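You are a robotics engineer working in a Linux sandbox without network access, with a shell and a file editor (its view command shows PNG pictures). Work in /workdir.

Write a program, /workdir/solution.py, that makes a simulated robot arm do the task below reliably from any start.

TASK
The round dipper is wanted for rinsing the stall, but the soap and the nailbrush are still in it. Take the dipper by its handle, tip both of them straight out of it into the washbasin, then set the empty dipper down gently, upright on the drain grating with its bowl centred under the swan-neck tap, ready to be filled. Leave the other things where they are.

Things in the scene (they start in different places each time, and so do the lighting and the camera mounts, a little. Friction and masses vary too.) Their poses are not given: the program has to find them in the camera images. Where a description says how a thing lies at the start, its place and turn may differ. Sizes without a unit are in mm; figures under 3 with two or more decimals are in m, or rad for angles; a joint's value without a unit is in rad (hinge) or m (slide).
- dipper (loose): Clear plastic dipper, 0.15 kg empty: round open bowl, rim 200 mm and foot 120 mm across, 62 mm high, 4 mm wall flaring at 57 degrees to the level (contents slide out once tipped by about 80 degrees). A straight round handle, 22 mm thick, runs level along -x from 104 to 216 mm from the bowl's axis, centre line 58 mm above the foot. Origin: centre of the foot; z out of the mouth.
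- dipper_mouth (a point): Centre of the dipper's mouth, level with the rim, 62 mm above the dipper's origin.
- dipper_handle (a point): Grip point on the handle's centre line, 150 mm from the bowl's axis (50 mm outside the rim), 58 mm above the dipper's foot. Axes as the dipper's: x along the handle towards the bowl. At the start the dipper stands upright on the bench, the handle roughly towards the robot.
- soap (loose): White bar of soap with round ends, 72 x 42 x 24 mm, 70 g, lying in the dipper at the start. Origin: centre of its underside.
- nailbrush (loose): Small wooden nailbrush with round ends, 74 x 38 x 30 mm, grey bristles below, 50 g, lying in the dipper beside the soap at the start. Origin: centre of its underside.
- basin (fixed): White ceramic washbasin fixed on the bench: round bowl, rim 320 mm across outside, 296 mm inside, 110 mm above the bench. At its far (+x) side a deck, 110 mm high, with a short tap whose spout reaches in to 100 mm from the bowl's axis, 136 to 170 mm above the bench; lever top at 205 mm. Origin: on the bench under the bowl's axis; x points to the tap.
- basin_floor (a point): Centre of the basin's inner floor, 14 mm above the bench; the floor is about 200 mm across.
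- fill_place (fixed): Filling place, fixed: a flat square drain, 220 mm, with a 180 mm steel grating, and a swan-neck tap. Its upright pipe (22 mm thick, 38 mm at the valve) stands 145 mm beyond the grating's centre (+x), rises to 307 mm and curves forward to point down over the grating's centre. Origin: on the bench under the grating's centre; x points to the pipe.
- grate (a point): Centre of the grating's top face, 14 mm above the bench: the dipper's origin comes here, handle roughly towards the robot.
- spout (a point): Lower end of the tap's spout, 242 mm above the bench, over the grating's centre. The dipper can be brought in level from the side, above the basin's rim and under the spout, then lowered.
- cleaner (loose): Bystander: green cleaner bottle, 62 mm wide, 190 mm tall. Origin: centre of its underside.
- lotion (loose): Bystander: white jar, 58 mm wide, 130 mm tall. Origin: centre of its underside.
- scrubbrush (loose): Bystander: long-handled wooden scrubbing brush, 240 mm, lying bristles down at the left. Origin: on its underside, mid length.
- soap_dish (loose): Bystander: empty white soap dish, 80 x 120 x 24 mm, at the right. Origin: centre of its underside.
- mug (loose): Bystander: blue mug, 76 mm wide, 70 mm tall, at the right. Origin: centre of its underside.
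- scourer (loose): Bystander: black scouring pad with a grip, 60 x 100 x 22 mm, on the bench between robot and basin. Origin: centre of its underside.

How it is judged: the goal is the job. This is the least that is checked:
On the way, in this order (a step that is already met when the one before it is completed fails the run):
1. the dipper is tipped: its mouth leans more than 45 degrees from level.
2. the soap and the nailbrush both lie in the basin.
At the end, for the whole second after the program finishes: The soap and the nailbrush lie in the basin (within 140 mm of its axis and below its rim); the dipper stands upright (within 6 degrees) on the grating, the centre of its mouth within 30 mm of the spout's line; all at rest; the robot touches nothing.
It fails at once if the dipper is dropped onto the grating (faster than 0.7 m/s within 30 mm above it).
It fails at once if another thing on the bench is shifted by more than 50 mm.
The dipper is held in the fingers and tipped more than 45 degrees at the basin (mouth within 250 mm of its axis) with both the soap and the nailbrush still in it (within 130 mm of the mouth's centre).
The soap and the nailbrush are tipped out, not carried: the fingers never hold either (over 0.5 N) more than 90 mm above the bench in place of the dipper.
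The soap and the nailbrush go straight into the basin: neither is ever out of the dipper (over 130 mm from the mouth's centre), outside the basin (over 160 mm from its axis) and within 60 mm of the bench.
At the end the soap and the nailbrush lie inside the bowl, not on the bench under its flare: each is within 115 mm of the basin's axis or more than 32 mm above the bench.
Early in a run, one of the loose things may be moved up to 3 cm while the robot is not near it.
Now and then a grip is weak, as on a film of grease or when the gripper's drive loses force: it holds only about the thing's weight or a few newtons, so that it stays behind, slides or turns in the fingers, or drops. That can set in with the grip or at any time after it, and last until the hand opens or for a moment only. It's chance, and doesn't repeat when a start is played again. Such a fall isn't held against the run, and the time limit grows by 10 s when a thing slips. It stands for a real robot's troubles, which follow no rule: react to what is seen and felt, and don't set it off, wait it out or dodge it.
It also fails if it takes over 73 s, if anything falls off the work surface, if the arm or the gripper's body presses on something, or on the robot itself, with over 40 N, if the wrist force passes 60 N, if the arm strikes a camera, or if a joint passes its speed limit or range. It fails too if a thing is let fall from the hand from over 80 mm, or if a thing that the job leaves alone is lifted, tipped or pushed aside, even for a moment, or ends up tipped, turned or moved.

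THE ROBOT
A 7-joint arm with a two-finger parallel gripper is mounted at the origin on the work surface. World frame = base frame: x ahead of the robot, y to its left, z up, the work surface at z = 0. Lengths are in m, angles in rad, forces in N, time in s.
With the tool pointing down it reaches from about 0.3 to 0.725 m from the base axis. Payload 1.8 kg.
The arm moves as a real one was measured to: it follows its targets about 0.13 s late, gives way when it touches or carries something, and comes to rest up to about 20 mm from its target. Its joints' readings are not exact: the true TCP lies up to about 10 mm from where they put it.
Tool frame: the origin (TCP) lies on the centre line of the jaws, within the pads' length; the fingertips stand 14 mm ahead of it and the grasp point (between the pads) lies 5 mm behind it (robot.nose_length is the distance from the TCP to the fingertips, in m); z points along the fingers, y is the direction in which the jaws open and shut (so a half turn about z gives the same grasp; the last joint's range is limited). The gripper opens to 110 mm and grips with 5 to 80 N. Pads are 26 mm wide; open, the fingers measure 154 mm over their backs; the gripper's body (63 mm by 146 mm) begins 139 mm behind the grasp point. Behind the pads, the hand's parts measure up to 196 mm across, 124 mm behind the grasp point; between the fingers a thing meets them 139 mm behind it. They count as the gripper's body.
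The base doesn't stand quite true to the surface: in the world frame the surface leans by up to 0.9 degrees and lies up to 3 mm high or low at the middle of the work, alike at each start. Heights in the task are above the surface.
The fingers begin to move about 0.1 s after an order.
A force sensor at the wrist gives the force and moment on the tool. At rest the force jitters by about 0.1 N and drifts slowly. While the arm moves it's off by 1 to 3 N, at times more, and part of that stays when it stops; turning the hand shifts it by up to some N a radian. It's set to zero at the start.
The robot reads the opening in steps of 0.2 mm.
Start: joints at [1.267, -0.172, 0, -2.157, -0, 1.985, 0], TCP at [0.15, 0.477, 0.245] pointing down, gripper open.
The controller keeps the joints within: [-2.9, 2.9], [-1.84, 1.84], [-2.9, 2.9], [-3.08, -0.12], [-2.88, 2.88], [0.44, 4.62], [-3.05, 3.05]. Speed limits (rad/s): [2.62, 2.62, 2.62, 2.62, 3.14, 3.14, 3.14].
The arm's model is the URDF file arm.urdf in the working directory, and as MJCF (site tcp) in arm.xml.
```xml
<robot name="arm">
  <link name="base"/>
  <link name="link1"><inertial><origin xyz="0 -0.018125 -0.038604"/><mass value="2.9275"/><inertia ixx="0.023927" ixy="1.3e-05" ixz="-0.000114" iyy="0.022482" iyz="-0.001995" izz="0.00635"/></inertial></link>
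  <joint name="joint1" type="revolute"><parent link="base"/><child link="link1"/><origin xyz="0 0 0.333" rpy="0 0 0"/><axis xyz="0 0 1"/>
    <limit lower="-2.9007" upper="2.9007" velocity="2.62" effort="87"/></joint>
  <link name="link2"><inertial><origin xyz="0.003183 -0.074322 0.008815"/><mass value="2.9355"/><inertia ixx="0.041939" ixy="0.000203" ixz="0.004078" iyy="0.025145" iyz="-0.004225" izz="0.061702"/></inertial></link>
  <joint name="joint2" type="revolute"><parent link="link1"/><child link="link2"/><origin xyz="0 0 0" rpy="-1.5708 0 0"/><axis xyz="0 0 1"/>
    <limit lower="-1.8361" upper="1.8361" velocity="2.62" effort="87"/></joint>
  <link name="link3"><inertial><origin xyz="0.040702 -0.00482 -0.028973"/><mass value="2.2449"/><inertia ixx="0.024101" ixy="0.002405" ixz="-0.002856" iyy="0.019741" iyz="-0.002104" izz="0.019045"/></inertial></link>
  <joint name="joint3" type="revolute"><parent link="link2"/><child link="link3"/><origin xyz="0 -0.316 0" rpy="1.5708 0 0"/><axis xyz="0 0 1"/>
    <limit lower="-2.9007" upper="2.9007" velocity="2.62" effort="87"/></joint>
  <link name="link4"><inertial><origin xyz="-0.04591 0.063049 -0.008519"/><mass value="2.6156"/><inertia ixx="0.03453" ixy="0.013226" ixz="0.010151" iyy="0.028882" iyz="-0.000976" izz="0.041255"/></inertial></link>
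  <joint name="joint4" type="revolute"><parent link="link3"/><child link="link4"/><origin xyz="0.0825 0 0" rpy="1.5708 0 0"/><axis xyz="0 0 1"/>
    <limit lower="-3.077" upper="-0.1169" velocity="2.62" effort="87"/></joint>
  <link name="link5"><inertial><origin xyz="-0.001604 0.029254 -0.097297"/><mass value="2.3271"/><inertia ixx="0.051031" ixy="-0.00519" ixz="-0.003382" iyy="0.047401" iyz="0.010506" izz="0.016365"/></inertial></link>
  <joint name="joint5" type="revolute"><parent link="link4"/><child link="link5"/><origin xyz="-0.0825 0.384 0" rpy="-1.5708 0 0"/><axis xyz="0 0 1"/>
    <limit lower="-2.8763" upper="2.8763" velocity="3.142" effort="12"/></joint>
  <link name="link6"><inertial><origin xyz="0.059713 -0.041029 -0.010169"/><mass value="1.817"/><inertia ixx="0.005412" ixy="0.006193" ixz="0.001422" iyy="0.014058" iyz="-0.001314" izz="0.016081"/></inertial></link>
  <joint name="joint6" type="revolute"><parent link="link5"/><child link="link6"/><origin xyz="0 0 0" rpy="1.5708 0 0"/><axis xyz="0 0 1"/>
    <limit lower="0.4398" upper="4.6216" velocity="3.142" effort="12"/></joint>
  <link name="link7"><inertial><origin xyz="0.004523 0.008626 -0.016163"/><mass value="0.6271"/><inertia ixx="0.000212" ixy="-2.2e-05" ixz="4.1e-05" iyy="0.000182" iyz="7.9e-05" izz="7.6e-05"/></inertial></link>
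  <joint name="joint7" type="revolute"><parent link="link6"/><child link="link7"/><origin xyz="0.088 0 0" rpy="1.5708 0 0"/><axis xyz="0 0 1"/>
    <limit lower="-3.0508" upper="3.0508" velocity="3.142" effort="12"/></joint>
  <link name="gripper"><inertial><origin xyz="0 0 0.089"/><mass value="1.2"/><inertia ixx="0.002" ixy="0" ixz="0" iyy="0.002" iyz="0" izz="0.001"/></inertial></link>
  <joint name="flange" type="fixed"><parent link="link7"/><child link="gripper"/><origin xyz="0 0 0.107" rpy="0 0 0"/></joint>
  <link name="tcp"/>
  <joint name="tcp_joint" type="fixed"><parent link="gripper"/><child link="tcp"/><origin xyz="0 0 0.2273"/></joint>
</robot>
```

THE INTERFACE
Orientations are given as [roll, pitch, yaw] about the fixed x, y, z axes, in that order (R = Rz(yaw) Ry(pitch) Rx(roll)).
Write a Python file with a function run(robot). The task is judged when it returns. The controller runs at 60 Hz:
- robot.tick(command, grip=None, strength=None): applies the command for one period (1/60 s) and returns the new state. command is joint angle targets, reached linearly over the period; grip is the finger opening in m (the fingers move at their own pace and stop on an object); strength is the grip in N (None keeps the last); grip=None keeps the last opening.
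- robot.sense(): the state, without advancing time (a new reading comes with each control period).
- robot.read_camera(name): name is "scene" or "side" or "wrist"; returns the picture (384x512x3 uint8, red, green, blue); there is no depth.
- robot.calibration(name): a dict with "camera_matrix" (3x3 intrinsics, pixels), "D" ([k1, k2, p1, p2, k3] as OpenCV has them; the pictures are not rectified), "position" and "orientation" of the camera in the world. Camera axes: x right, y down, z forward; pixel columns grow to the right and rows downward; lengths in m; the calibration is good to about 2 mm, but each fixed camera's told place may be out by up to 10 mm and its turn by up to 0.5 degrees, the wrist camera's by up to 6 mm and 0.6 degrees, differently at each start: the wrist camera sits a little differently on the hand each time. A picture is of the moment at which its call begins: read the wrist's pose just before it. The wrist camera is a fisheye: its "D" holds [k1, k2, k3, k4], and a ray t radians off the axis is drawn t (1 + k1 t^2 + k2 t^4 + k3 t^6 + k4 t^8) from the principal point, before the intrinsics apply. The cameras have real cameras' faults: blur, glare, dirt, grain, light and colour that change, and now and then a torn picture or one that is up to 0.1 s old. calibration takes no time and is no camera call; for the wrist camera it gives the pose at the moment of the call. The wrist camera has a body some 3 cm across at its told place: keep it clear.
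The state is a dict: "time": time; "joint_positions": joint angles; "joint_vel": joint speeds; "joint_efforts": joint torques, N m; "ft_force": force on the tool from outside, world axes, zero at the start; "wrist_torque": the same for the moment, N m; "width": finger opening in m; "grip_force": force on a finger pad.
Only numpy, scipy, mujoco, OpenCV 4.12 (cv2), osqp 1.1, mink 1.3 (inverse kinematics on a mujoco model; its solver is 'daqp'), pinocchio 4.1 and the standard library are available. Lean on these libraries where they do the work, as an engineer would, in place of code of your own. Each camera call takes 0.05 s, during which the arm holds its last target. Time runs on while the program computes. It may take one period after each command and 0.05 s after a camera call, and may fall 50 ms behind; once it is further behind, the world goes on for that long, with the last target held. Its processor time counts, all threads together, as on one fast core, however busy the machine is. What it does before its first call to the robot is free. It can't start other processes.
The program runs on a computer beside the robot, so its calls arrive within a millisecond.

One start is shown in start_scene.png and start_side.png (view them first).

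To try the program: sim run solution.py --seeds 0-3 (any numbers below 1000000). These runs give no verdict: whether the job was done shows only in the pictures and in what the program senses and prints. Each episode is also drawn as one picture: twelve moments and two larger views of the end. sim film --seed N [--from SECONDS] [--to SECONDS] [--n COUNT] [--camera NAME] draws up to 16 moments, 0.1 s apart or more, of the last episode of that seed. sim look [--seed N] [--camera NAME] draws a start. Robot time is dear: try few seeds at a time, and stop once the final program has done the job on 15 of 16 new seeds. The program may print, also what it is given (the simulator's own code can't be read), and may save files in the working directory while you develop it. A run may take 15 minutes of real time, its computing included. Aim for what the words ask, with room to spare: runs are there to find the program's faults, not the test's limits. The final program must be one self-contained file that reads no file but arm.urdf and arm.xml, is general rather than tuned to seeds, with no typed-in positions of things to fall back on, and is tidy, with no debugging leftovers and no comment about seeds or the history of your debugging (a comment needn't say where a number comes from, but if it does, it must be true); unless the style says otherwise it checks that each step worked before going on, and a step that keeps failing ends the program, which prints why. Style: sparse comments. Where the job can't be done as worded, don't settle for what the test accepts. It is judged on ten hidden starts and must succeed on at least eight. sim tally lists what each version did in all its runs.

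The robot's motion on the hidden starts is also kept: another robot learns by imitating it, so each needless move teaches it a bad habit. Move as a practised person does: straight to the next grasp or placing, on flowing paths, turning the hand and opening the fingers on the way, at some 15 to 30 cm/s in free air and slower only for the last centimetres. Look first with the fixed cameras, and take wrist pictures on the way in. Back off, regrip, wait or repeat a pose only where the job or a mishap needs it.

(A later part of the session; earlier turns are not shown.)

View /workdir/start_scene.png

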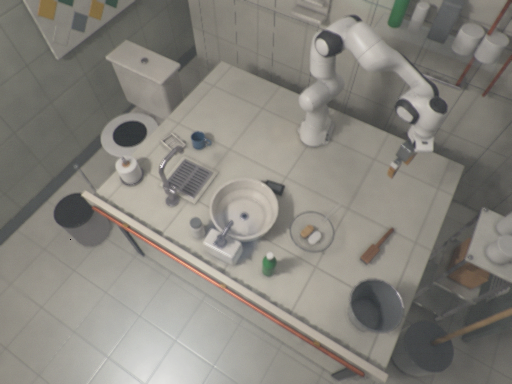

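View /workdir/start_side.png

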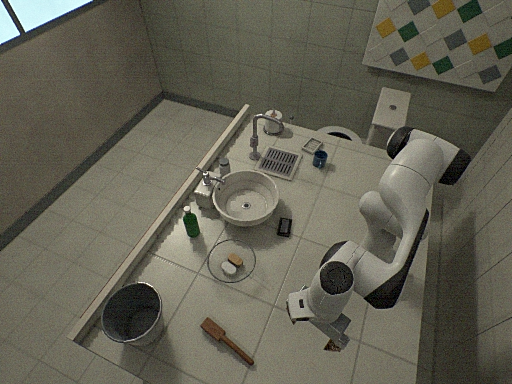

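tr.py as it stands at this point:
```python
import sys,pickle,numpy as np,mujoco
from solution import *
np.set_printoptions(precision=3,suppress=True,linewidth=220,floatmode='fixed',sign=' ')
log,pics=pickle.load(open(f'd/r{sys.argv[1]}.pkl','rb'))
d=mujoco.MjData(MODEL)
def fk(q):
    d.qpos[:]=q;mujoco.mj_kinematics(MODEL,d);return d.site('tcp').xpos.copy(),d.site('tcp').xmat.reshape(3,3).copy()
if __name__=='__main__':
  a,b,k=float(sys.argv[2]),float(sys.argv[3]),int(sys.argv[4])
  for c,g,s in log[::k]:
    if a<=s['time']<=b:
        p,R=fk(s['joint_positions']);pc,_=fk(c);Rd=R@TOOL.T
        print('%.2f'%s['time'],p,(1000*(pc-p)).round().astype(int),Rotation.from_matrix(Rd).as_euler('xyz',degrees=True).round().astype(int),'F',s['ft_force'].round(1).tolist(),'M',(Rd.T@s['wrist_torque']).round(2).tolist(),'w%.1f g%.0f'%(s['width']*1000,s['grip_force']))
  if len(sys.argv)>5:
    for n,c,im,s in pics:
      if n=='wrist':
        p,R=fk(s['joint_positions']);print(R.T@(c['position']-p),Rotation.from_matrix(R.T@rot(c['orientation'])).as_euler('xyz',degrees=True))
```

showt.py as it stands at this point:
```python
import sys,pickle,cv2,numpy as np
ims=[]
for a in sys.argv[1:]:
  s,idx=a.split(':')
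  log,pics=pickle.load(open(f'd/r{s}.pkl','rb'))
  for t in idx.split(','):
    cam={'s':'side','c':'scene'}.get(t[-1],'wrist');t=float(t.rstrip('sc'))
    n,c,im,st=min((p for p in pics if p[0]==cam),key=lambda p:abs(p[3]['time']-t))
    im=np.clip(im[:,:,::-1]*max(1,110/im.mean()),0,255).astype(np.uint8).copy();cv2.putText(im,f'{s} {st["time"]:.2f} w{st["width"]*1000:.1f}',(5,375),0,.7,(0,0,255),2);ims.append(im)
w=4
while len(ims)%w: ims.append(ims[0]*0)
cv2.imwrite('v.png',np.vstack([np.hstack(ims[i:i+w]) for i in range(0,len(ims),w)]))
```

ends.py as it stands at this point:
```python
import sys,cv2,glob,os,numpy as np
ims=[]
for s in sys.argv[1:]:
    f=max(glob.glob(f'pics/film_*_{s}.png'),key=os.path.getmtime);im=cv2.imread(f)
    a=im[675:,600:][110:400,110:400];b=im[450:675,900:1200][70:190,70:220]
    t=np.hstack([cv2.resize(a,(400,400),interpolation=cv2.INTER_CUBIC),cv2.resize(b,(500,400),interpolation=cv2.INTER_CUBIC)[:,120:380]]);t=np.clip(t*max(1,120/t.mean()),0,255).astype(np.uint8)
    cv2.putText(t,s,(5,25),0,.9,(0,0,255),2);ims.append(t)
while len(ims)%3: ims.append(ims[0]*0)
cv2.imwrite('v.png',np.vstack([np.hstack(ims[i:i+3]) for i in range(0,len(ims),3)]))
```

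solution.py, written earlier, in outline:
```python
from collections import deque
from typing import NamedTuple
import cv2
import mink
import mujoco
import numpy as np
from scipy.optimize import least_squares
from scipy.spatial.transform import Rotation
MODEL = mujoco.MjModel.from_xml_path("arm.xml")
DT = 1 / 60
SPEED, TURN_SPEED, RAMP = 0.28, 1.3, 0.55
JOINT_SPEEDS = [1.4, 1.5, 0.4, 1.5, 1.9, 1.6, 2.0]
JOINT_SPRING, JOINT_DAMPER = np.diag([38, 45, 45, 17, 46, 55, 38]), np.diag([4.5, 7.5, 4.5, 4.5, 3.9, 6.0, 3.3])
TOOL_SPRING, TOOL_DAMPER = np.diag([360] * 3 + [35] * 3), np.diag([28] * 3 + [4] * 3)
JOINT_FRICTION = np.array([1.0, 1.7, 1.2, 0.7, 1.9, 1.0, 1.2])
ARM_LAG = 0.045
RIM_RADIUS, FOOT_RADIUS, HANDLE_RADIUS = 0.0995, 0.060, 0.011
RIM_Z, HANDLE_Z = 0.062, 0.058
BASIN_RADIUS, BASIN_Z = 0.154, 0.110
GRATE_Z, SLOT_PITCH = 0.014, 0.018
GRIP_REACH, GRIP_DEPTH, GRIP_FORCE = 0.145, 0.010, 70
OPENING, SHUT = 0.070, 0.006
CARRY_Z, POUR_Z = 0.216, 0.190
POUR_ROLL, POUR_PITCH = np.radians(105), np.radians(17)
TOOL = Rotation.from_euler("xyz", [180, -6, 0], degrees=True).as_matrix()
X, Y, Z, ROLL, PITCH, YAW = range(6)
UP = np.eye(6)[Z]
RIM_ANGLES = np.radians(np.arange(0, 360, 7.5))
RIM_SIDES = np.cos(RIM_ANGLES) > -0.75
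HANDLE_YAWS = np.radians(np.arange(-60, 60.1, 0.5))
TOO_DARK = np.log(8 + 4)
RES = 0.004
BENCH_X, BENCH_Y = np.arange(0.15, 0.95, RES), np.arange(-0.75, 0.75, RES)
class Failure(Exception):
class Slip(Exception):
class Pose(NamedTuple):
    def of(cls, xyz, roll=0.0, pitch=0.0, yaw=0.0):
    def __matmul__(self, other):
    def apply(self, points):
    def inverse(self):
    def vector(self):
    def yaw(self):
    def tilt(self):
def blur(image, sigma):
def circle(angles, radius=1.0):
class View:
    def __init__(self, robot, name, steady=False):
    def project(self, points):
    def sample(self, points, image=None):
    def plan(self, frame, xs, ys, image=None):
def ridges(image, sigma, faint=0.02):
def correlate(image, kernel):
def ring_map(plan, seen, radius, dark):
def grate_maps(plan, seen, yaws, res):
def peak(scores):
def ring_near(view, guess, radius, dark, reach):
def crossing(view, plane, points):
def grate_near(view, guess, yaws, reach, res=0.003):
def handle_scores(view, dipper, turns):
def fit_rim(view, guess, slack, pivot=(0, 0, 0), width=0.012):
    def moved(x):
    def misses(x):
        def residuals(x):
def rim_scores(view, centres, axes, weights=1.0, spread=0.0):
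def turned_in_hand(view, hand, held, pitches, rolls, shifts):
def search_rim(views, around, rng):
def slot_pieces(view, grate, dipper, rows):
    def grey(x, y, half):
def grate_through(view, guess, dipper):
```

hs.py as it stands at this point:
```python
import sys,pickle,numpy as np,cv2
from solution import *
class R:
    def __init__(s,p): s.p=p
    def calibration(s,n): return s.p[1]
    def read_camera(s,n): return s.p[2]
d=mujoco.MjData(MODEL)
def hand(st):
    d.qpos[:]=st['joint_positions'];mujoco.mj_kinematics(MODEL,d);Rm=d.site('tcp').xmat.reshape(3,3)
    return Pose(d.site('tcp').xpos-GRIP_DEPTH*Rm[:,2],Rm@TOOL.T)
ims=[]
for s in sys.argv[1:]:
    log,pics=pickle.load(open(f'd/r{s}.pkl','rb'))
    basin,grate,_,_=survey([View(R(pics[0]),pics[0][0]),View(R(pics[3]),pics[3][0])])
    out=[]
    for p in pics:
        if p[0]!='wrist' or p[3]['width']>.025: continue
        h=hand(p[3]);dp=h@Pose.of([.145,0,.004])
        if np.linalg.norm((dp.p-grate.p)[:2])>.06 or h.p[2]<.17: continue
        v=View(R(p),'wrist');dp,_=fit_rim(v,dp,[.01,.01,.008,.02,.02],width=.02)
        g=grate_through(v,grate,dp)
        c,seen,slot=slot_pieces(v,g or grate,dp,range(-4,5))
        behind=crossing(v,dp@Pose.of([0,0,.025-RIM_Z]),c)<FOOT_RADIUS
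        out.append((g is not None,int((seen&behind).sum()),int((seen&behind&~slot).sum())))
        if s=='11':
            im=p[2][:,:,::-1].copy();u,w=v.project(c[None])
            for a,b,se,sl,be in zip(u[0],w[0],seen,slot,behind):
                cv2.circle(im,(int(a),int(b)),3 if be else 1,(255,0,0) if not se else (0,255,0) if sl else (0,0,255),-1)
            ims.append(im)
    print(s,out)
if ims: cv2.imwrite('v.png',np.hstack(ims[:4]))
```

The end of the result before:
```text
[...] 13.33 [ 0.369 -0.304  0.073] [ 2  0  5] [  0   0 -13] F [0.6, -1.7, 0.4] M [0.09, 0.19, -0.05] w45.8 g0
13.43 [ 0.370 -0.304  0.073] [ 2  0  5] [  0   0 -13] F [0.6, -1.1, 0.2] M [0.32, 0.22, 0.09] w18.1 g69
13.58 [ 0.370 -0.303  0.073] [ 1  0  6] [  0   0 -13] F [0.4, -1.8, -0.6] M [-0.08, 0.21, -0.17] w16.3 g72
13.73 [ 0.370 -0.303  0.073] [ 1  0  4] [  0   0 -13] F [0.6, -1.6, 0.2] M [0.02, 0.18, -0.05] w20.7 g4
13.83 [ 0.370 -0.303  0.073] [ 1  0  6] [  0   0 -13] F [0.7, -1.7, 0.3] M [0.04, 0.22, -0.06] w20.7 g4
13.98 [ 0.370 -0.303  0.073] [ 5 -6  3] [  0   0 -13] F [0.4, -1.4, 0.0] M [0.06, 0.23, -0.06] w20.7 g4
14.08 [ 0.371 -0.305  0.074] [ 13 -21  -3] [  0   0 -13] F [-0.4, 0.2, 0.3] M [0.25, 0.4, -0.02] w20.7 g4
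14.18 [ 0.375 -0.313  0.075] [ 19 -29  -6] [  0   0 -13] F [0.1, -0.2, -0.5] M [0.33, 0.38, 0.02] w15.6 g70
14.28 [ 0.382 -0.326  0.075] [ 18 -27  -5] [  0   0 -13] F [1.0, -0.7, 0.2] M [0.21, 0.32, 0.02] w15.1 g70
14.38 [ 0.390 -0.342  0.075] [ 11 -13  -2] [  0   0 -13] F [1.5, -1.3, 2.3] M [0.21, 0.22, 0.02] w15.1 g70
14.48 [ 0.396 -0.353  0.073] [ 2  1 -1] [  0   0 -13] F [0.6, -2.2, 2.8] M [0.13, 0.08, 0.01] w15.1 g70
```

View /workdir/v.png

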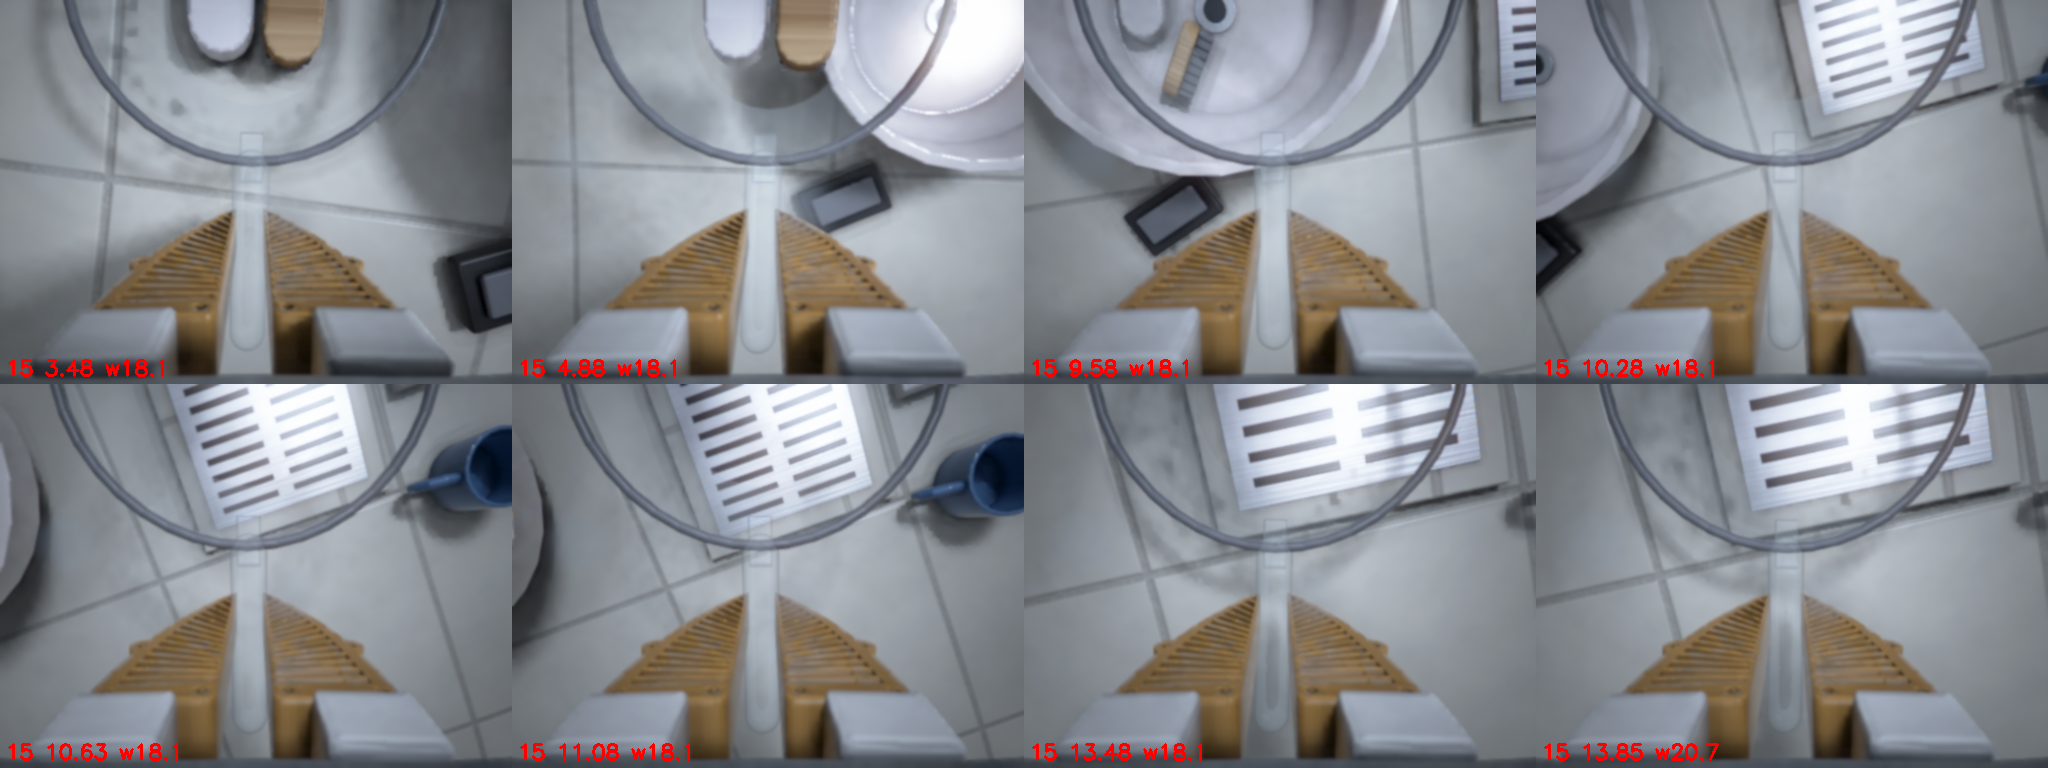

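```bash
cd /workdir && cat > cf.py <<'P'
import sys,pickle,numpy as np
from solution import *
np.set_printoptions(precision=3,suppress=True,linewidth=200)
exec(open('hs.py').read().split('ims=[]')[0])
for s in sys.argv[1:]:
    log,pics=pickle.load(open(f'd/r{s}.pkl','rb'))
    P=[p for p in pics if p[0]=='wrist' and .012<p[3]['width']<.025]
    v,h=View(R(P[0]),'wrist'),hand(P[0][3])
    print(s,'hand z',h.p[2].round(3))
    for z in (-.006,.004,.014):
        dp,sh=fit_rim(v,Pose.of(h.apply([.145,0,z]),yaw=h.yaw),[.01,.01,.008,0,0],width=.02)
        held=h.inverse()@dp
        pit=np.radians(np.arange(-14,14,1.5));rol=np.radians([-6,0,6]);o=[]
        for p in P[:26:2]:
            vv,hh=View(R(p),'wrist'),hand(p[3])
            sc,_=turned_in_hand(vv,hh,held,pit,rol,-hh.R[2,1]*np.array([[0,.001,0],[0,.0045,0]]));b=sc.max((1,2))
            o.append(round(np.degrees(pit[b.argmax()])))
        print('  ',z,held.p,round(sh,2),o)
P
python cf.py 15 11 12 13
```

```text
15 hand z 0.062
   -0.006 [0.146 0.002 0.003] 1.0 [1, 2, 2, 2, 2, 2, 0, -4, -4, -2, 0, -5, -5]
   0.004 [0.146 0.002 0.002] 1.0 [1, 2, 2, 2, 2, 1, 0, -4, -4, -5, 0, -5, -5]
   0.014 [0.146 0.002 0.003] 0.97 [1, 4, 2, 2, 2, 2, 2, -4, -4, -2, 1, -5, -4]
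11 hand z 0.061
   -0.006 [ 0.145 -0.     0.   ] 1.0 [0, 2, 2, 4, 2, 2, 1, 2, 1, 2, 4, 4, 4]
   0.004 [ 0.145 -0.     0.002] 1.0 [0, 4, 4, 6, 4, 2, 2, 2, 2, 4, 4, 4, 4]
   0.014 [ 0.144 -0.     0.   ] 1.0 [0, 2, 2, 4, 2, 2, 1, 2, 1, 2, 4, 4, 4]
12 hand z 0.073
   -0.006 [ 0.144  0.001 -0.004] 1.0 [-2, 4, 2, 1, 2, 1, 1, 1, 2, 7, 1, 1, 1]
   0.004 [ 0.144  0.001 -0.003] 0.97 [0, 4, 2, 1, 4, 1, 1, 1, 2, 7, 2, 1, 1]
   0.014 [ 0.144  0.002 -0.002] 0.94 [0, 4, 2, 2, 4, 1, 1, 1, 2, 7, 2, 1, 1]
13 hand z 0.062
   -0.006 [ 0.143 -0.002  0.005] 0.97 [0, 2, 2, 1, 1, 6, 10, 12, 12, 6, 1, 1, -4]
   0.004 [ 0.143 -0.002  0.005] 1.0 [0, 2, 2, 2, 2, 6, 10, 12, 6, 12, 1, 1, 10]
   0.014 [ 0.143 -0.002  0.006] 1.0 [0, 2, 2, 2, 2, 6, 12, 12, 13, 13, 1, 6, -2]
```

```bash
cd /workdir && python tr.py 15 6.2 8.6 4 | cut -c1-140; python showt.py 15:6.2,6.6,6.9,7.2,7.6,7.9,8.3,8.6
```

View /workdir/v.png

```text
6.27 [ 0.401 -0.011  0.209] [15 -7  8] [-33   6  -8] F [1.2, -0.9, -2.0] M [1.88, 0.37, 0.26] w18.1 g70
6.33 [ 0.401 -0.014  0.210] [14 -4 12] [-37   6  -9] F [0.6, -0.5, -2.5] M [2.11, 0.16, 0.4] w18.1 g70
6.40 [ 0.401 -0.017  0.210] [14 -1 13] [-41   7  -9] F [1.4, -2.2, -2.8] M [2.21, 0.12, 0.43] w18.1 g70
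6.47 [ 0.400 -0.018  0.211] [ 14   0  14] [-45   8  -9] F [1.4, -1.7, -3.4] M [2.36, 0.05, 0.45] w18.1 g70
6.53 [ 0.401 -0.019  0.212] [ 13   2  16] [-49   9  -9] F [0.7, -0.6, -3.0] M [2.57, -0.03, 0.51] w18.1 g70
6.65 [ 0.401 -0.020  0.214] [12 -1 16] [-55  10  -9] F [0.7, -0.5, -3.2] M [2.99, -0.2, 0.6] w18.1 g70
6.72 [ 0.402 -0.020  0.216] [ 11   1  17] [-59  10  -9] F [0.9, -1.1, -2.4] M [2.91, -0.25, 0.59] w18.1 g70
6.78 [ 0.402 -0.021  0.217] [ 11   1  17] [-63  11  -9] F [0.1, -0.6, -3.3] M [2.99, -0.29, 0.61] w18.1 g70
6.85 [ 0.402 -0.022  0.219] [ 11   2  18] [-67  11  -9] F [0.4, -0.4, -3.0] M [3.1, -0.39, 0.63] w18.1 g70
6.97 [ 0.403 -0.023  0.223] [ 10   0  17] [-74  12  -9] F [-0.0, -0.0, -2.8] M [3.11, -0.4, 0.6] w18.1 g70
7.03 [ 0.403 -0.023  0.225] [  9   4  18] [-78  13  -9] F [0.4, -0.4, -3.1] M [3.17, -0.57, 0.63] w18.1 g70
7.10 [ 0.404 -0.024  0.228] [  9   6  18] [-82  14  -9] F [1.4, -0.9, -3.0] M [3.4, -0.64, 0.98] w18.1 g70
7.22 [ 0.405 -0.025  0.231] [  8   6  19] [-89  15  -9] F [1.2, -0.4, -3.1] M [2.86, -0.75, 0.36] w18.1 g70
7.28 [ 0.406 -0.025  0.234] [  7   6  20] [-93  15  -9] F [0.4, -1.3, -2.2] M [2.79, -0.75, 0.47] w18.1 g70
7.35 [ 0.406 -0.025  0.237] [  6   5  22] [-97  16  -9] F [1.0, -0.9, -2.7] M [2.79, -0.83, 0.48] w18.1 g70
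7.42 [ 0.407 -0.025  0.239] [  5   5  22] [-100   16   -9] F [0.7, -0.9, -3.3] M [2.81, -0.88, 0.51] w18.1 g70
7.53 [ 0.408 -0.023  0.242] [  5   4  22] [-103   16   -9] F [0.1, -0.8, -2.3] M [2.74, -0.9, 0.49] w18.1 g70
7.60 [ 0.408 -0.023  0.243] [  4   4  19] [-104   16   -9] F [0.5, -1.1, -2.9] M [2.73, -0.92, 0.48] w18.1 g70
7.67 [ 0.408 -0.022  0.244] [  1   3  15] [-104   16   -9] F [0.3, -1.2, -1.6] M [2.62, -0.92, 0.46] w18.1 g70
7.73 [ 0.408 -0.022  0.244] [-1  3 12] [-104   16   -9] F [0.9, -1.2, -1.9] M [2.63, -0.91, 0.46] w18.1 g70
7.80 [ 0.408 -0.022  0.244] [-2  2 10] [-104   16   -9] F [0.4, -0.8, -2.1] M [2.73, -0.94, 0.48] w18.1 g70
7.92 [ 0.408 -0.022  0.244] [-2  2  9] [-104   16   -9] F [0.8, -1.1, -1.9] M [2.69, -0.92, 0.47] w18.1 g70
7.98 [ 0.408 -0.022  0.244] [-3  2 12] [-104   16   -9] F [0.5, -1.0, -2.0] M [2.69, -0.9, 0.48] w18.1 g70
8.05 [ 0.408 -0.022  0.244] [-5  2 14] [-104   16   -9] F [0.1, -1.1, -2.7] M [2.82, -0.89, 0.5] w18.1 g70
8.12 [ 0.409 -0.022  0.245] [-5  1 16] [-104   16   -9] F [0.1, -1.3, -3.1] M [2.75, -0.91, 0.47] w18.1 g70
8.23 [ 0.409 -0.020  0.246] [-6 -4 17] [-100   15   -8] F [0.6, -1.3, -3.1] M [2.76, -0.86, 0.5] w18.1 g70
8.30 [ 0.408 -0.019  0.245] [-9 -7 15] [-97  15  -8] F [-0.1, -0.5, -3.9] M [2.84, -0.77, 0.49] w18.1 g70
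8.37 [ 0.407 -0.018  0.244] [-12 -10  10] [-92  14  -8] F [-0.2, -0.3, -3.1] M [2.89, -0.68, 0.49] w18.1 g70
8.43 [ 0.407 -0.017  0.242] [-14 -12   5] [-86  13  -8] F [0.4, -0.0, -2.2] M [2.85, -0.6, 0.47] w18.1 g70
8.50 [ 0.407 -0.018  0.241] [-16 -10  -2] [-80  12  -9] F [1.6, -0.0, -0.7] M [2.77, -0.56, 0.46] w18.1 g70
```

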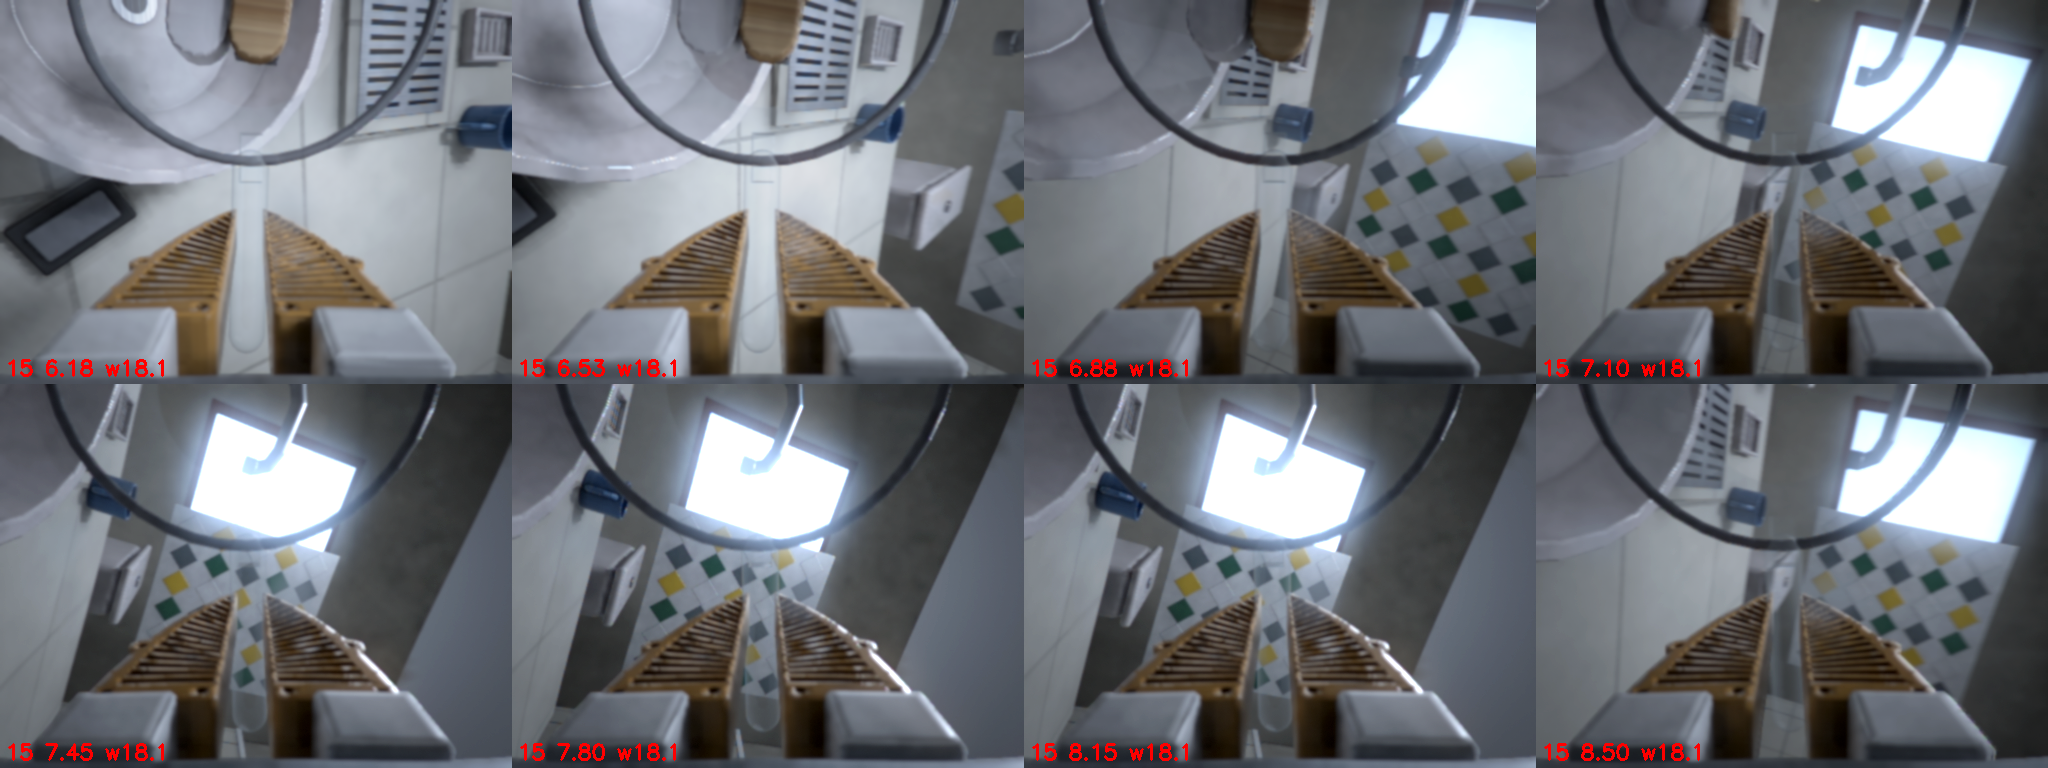

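```bash
cd /workdir && md5sum solution.py && sim run solution.py --seeds 200-207 | grep -v drawn; python ends.py 200 201 202 203 204 205 206 207
```

View /workdir/v.png

```text
9475a50e131854804c0d6a61e34faf3d  solution.py
seed 200: ran (15.28 s, 0.18 s of it while the program computed)
  peaks (forces smoothed over 0.04 s; joint_speed as a share of its limit): {'wrist_N': 4.54, 'joint_speed': 0.44}
  printed:
     13.9 s  done: the dipper stands 6 mm from the grating's centre
seed 201: ran (15.39 s, 0.17 s of it while the program computed)
  peaks (forces smoothed over 0.04 s; joint_speed as a share of its limit): {'wrist_N': 4.11, 'joint_speed': 0.48}
  printed:
      5.0 s  allowing for a sag of 8 degrees in the fingers
      8.4 s  allowing for a sag of -8 degrees in the fingers
     14.0 s  done: the dipper stands 0 mm from the grating's centre
seed 202: ran (19.91 s, 0.17 s of it while the program computed)
  peaks (forces smoothed over 0.04 s; joint_speed as a share of its limit): {'wrist_N': 4.58, 'joint_speed': 0.44}
  printed:
      5.8 s  the fingers have lost their force
     18.6 s  done: the dipper stands 5 mm from the grating's centre
seed 203: ran (15.51 s, 0.17 s of it while the program computed)
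  peaks (forces smoothed over 0.04 s; joint_speed as a share of its limit): {'wrist_N': 4.54, 'joint_speed': 0.43}
  printed:
     14.2 s  done: the dipper stands 2 mm from the grating's centre
seed 204: ran (15.59 s, 0.16 s of it while the program computed)
  peaks (forces smoothed over 0.04 s; joint_speed as a share of its limit): {'wrist_N': 4.48, 'joint_speed': 0.49}
  printed:
     14.2 s  done: the dipper stands 4 mm from the grating's centre
seed 205: ran (15.17 s, 0.17 s of it while the program computed)
  peaks (forces smoothed over 0.04 s; joint_speed as a share of its limit): {'wrist_N': 4.78, 'joint_speed': 0.44}
  printed:
     13.8 s  done: the dipper stands 4 mm from the grating's centre
seed 206: ran (18.27 s, 0.17 s of it while the program computed)
  peaks (forces smoothed over 0.04 s; joint_speed as a share of its limit): {'wrist_N': 4.52, 'joint_speed': 0.49}
  printed:
      5.9 s  the fingers have lost their force
      6.8 s  allowing for a sag of 8 degrees in the fingers
     11.1 s  allowing for a sag of -8 degrees in the fingers
     16.9 s  done: the dipper stands 6 mm from the grating's centre
seed 207: ran (16.93 s, 0.18 s of it while the program computed)
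  peaks (forces smoothed over 0.04 s; joint_speed as a share of its limit): {'wrist_N': 4.24, 'joint_speed': 0.49}
  printed:
     15.6 s  done: the dipper stands 6 mm from the grating's centre
8 run
```

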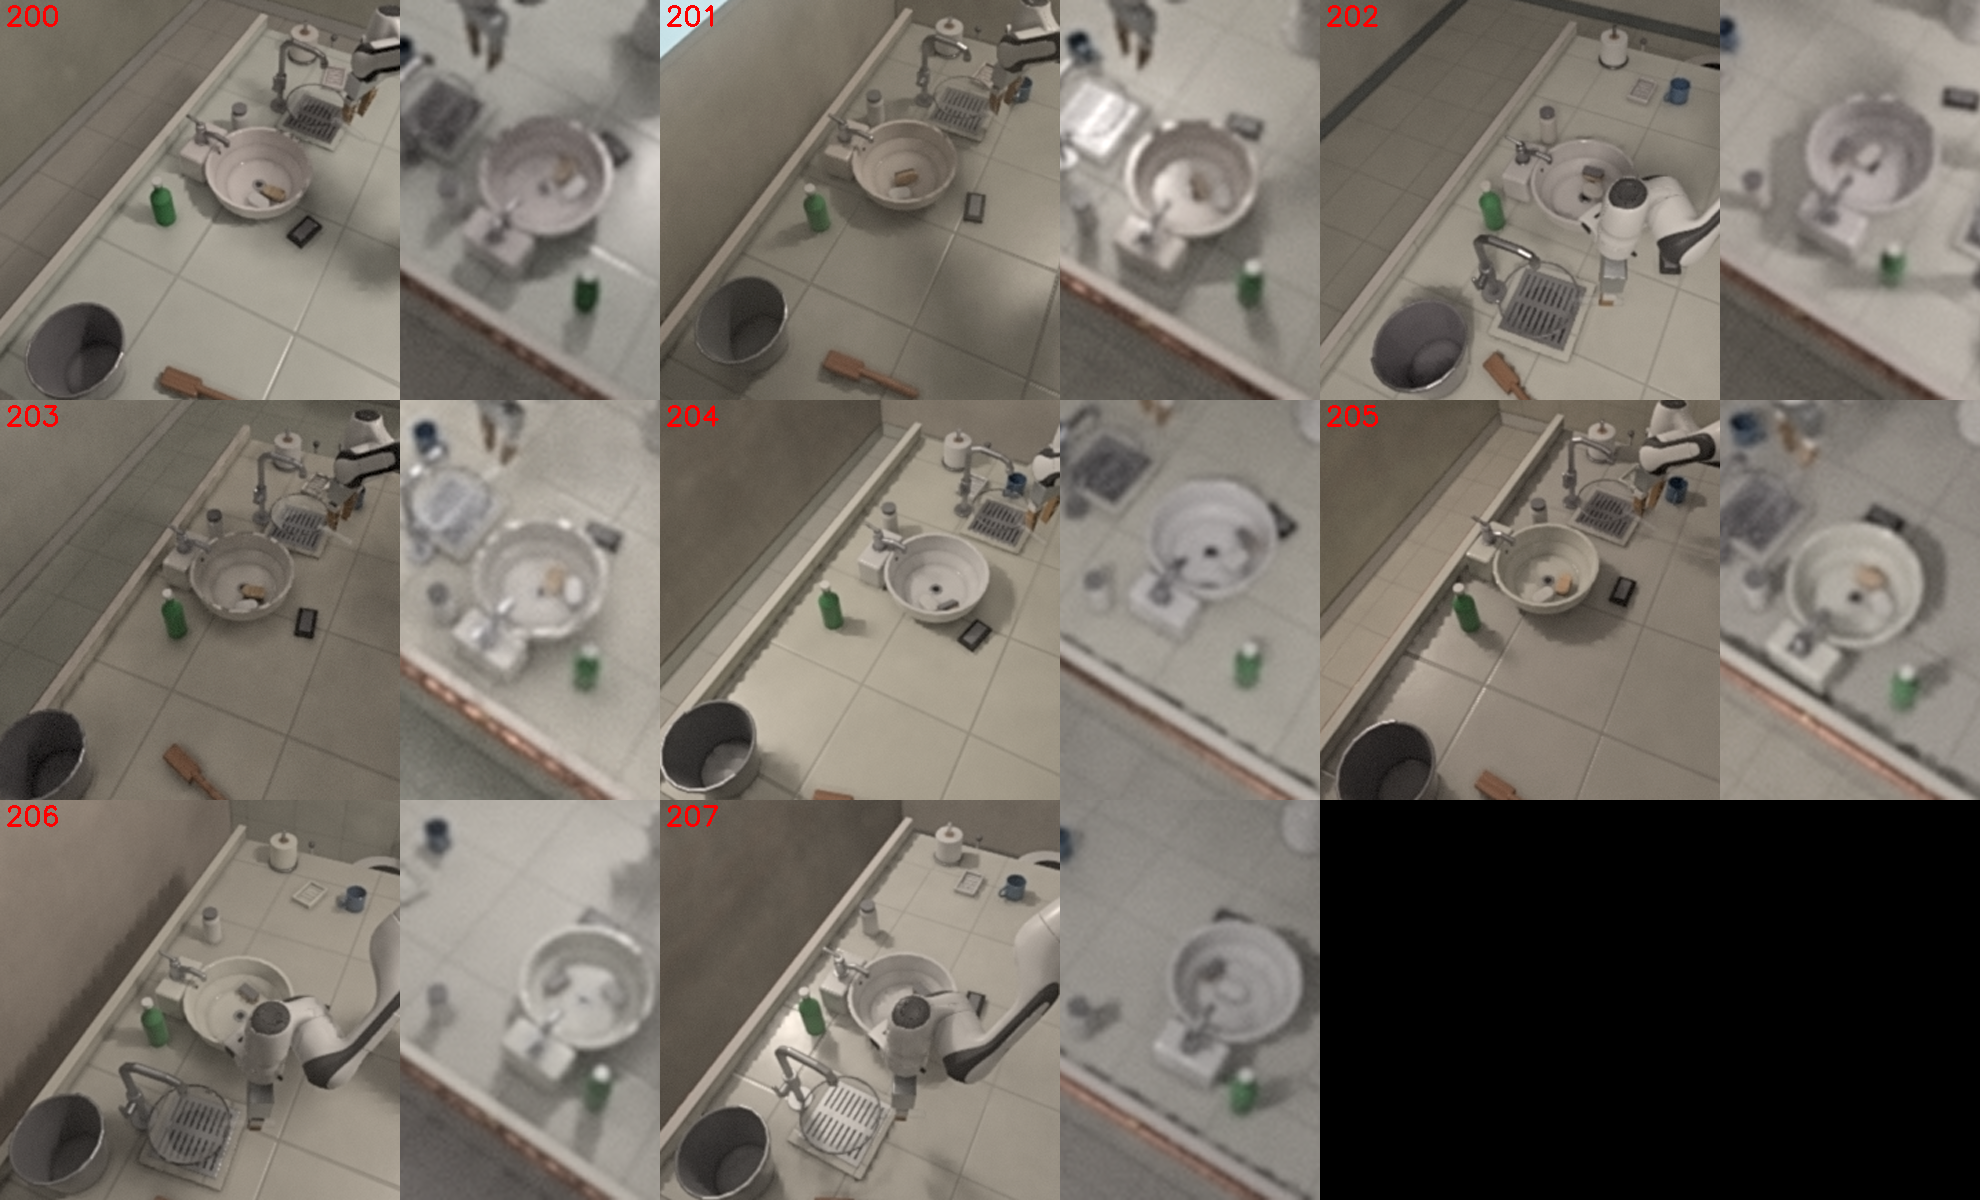

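```bash
cd /workdir && python cf.py 100 101 102 103 104 105 106 10 14 | grep -v -e '-0.006 \[' -e '0.014 \['; sim tally | tail -30
```

```bash
cd /workdir && sim film --seed 201 --from 3.2 --to 9.2 --n 16 --camera wrist
```

```text
100 hand z 0.067
   0.004 [ 0.144 -0.001 -0.002] 0.84 [2, 6, 1, 1, 4, 1, 1, -5, -5, -2, 0, -2, -2]
101 hand z 0.069
   0.004 [ 0.144  0.001 -0.001] 1.0 [0, 4, 6, 2, 6, 2, 2, 1, 1, 2, 4, 2, 2]
102 hand z 0.067
   0.004 [ 0.145  0.001 -0.003] 0.9 [0, 2, 2, 0, 6, 2, 2, 2, 4, 2, 2, 2, 4]
103 hand z 0.066
   0.004 [ 0.145 -0.002 -0.002] 1.0 [-2, 2, 0, 4, 1, 1, -4, -2, 1, 0, 1, -2, -4]
104 hand z 0.071
   0.004 [ 0.144  0.001 -0.004] 0.84 [1, 4, 2, 4, 2, 2, 0, 0, 1, 2, 2, 0, 0]
105 hand z 0.069
   0.004 [ 0.145 -0.002 -0.001] 0.97 [-2, 4, 2, 2, 2, 4, 4, 2, 1, 2, 2, 4, 0]
106 hand z 0.071
   0.004 [ 0.145 -0.001 -0.005] 1.0 [0, 1, 6, 2, 0, -2, 1, 0, 0, 0, 1, -2, 2]
10 hand z 0.063
   0.004 [0.144 0.    0.001] 1.0 [0, 4, 6, 6, 7, 7, 10, 13, 10, 10, 8, 8, 13]
14 hand z 0.062
   0.004 [ 0.144 -0.001  0.004] 1.0 [-2, 2, 4, 1, 13, 13, 13, 13, 13, 12, 13, 13, 10]
versions 1-2: 24 runs
version 3, dev.py: 1 runs, on seeds 0; peak wrist force 5 N, highest fall 45 mm, largest shift of a thing to be left alone 0 mm
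version 4, dev.py: 3 runs, on seeds 1-3; peak wrist force 6 N, highest fall 56 mm, largest shift of a thing to be left alone 0 mm
version 5, dev.py: 4 runs, on seeds 4-7; peak wrist force 5 N, highest fall 52 mm, largest shift of a thing to be left alone 0 mm
version 6, dev.py: 4 runs, on seeds 8-11; peak wrist force 21 N, highest fall 66 mm, largest shift of a thing to be left alone 128 mm
version 7, dev.py: 5 runs, on seeds 12-16; peak wrist force 10 N, highest fall 75 mm, largest shift of a thing to be left alone 0 mm
version 8, dev.py: 6 runs, on seeds 16-21; peak wrist force 8 N, highest fall 63 mm, largest shift of a thing to be left alone 0 mm
version 9, dev.py: 3 runs, on seeds 21-23; peak wrist force 7 N, highest fall 59 mm, largest shift of a thing to be left alone 0 mm
version 10, dev.py: 8 runs, on seeds 100-107; peak wrist force 5 N, highest fall 66 mm, largest shift of a thing to be left alone 0 mm
version 11, dev.py: 3 runs, on seeds 10-12; peak wrist force 6 N, highest fall 50 mm, largest shift of a thing to be left alone 0 mm
version 12, dev.py: 3 runs, on seeds 11,13-14; peak wrist force 7 N, highest fall 86 mm, largest shift of a thing to be left alone 0 mm
version 13, dev.py: 2 runs, on seeds 14-15; peak wrist force 7 N, highest fall 99 mm, largest shift of a thing to be left alone 0 mm
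version 14, solution.py as it stands: 8 runs, on seeds 200-207; peak wrist force 5 N, highest fall 66 mm, largest shift of a thing to be left alone 0 mm
```

```text
picture: /workdir/pics/part_2_201.png
```

View /workdir/pics/part_2_201.png

```bash
cd /workdir && cat clr.py; python clr.py 100 101 102 103 104 105 106 11 12 15
```

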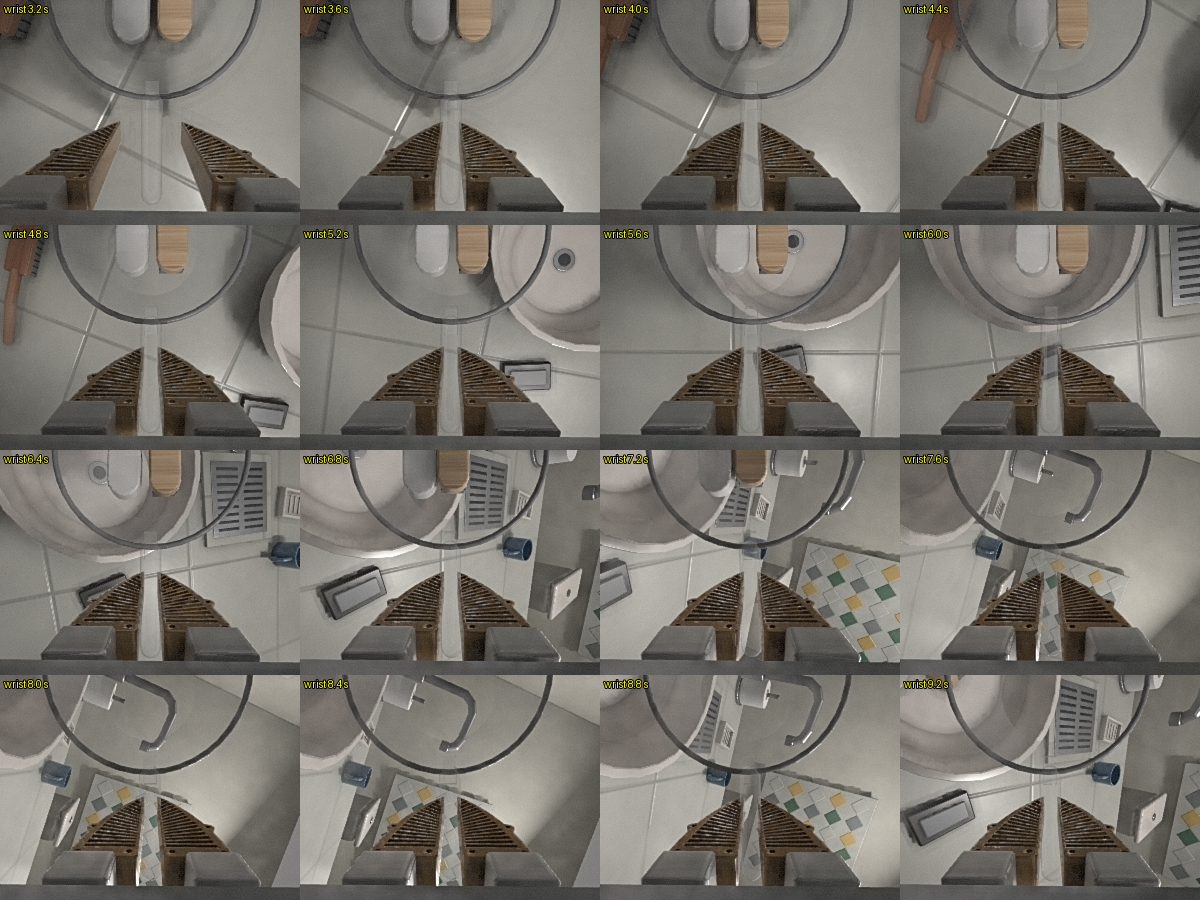

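```text
from tg import *
import sys,re
d=mujoco.MjData(MODEL)
def hand(q):
    d.qpos[:]=q;mujoco.mj_kinematics(MODEL,d);R=d.site('tcp').xmat.reshape(3,3);return Pose(d.site('tcp').xpos-.010*R[:,2],R@TOOL.T)
A=np.linspace(0,2*np.pi,60)
S=np.vstack([circle(A,.06+.042*u)+[0,0,-.062*(1-u)] for u in np.linspace(0,1,8)]+[np.c_[-np.arange(.1,.216,.01),np.zeros(12),np.zeros(12)-.015]])
for s in sys.argv[1:]:
    log,pics,V=load(s)
    b,g,_,_=survey([V[1],V[4]]);held=Pose.of([.145,0,.004],0,0,0);held=Pose.of([0,0,0],pitch=.04)@held
    m={}
    def up(k,v,t):
        if v<m.get(k,(9,))[0]: m[k]=(round(v*1000)/1000,round(t,1))
    sp=[];pp=None
    for c,gr,st in log:
        h=hand(st['joint_positions']);t=st['time']
        if pp is not None: sp.append(np.linalg.norm(h.p-pp[0])/(t-pp[1]))
        pp=(h.p,t)
        cam=h.apply(TOOL@[.075,0,-.2])
        up('cam-tap',np.hypot(*(cam-g.p)[:2])-.026 if cam[2]<.33 else 9,t)
        if st['grip_force']<30: continue
        P=(h@held).apply(S)-[0,0,.006];r=np.hypot(*(P-b)[:,:2].T)
        up('rim%d'%((h@held).tilt>.3),np.min(np.hypot(r-.154,np.maximum(P[:,2]-.104,0)))-.006,t)
        q=P-b;up('btap',np.min(np.linalg.norm(np.c_[np.maximum(.1-q[:,0],0),np.maximum(abs(q[:,1])-.012,0),np.maximum(abs(P[:,2]-.153)-.017,0)],axis=1)),t)
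        q=g.inverse().apply(P);up('pipe',np.min(np.hypot(q[:,0]-.145,q[:,1]))-.019,t);up('spout',np.min(np.hypot(np.maximum(np.hypot(q[:,0],q[:,1])-.012,0),.228-q[:,2])),t)
        up('lip',P[:,2].min() if (h@held).tilt>.7 else 9,t)
    print(s,m,'v %.2f'%max(sp))
100 {'cam-tap': (0.057, 12.8), 'rim0': (0.02, 10.0), 'btap': (0.034, 6.5), 'pipe': (0.017, 11.5), 'spout': (0.038, 10.5), 'rim1': (0.035, 7.9), 'lip': (0.083, 7.5)} v 0.32
101 {'cam-tap': (0.067, 13.8), 'rim0': (0.027, 11.7), 'btap': (0.038, 8.2), 'pipe': (0.028, 14.2), 'spout': (0.038, 12.1), 'rim1': (0.034, 9.4), 'lip': (0.085, 9.0)} v 0.33
102 {'cam-tap': (0.053, 14.4), 'rim0': (0.012, 5.8), 'btap': (0.024, 7.8), 'pipe': (0.014, 14.1), 'spout': (0.041, 11.8), 'rim1': (0.039, 9.0), 'lip': (0.084, 8.7)} v 0.32
103 {'cam-tap': (0.059, 12.9), 'rim0': (0.019, 9.7), 'btap': (0.032, 6.1), 'pipe': (0.018, 12.5), 'spout': (0.039, 10.2), 'rim1': (0.035, 7.4), 'lip': (0.081, 7.2)} v 0.34
104 {'cam-tap': (0.054, 12.8), 'rim0': (0.021, 4.5), 'btap': (0.03, 6.5), 'pipe': (0.012, 11.7), 'spout': (0.035, 10.6), 'rim1': (0.04, 7.9), 'lip': (0.087, 7.6)} v 0.38
105 {'cam-tap': (0.049, 14.6), 'rim0': (0.024, 11.9), 'btap': (0.029, 8.4), 'pipe': (0.011, 13.3), 'spout': (0.039, 12.3), 'rim1': (0.04, 9.6), 'lip': (0.087, 9.3)} v 0.33
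106 {'cam-tap': (0.062, 13.3), 'rim0': (0.026, 10.2), 'btap': (0.039, 6.7), 'pipe': (0.018, 11.7), 'spout': (0.034, 10.7), 'rim1': (0.034, 7.8), 'lip': (0.086, 7.6)} v 0.32
11 {'cam-tap': (0.068, 19.8), 'rim0': (0.025, 16.7), 'btap': (0.038, 6.9), 'pipe': (0.026, 19.3), 'spout': (0.031, 11.9), 'rim1': (0.029, 14.5), 'lip': (0.081, 14.1)} v 0.36
12 {'cam-tap': (0.065, 14.2), 'rim0': (0.012, 5.7), 'btap': (0.036, 7.8), 'pipe': (0.023, 14.2), 'spout': (0.026, 11.8), 'rim1': (0.034, 9.0), 'lip': (0.091, 8.7)} v 0.44
15 {'cam-tap': (0.046, 14.5), 'rim0': (0.021, 9.8), 'btap': (0.033, 6.1), 'pipe': (0.007, 15.1), 'spout': (0.036, 10.3), 'rim1': (0.038, 7.5), 'lip': (0.087, 7.2)} v 0.32
```

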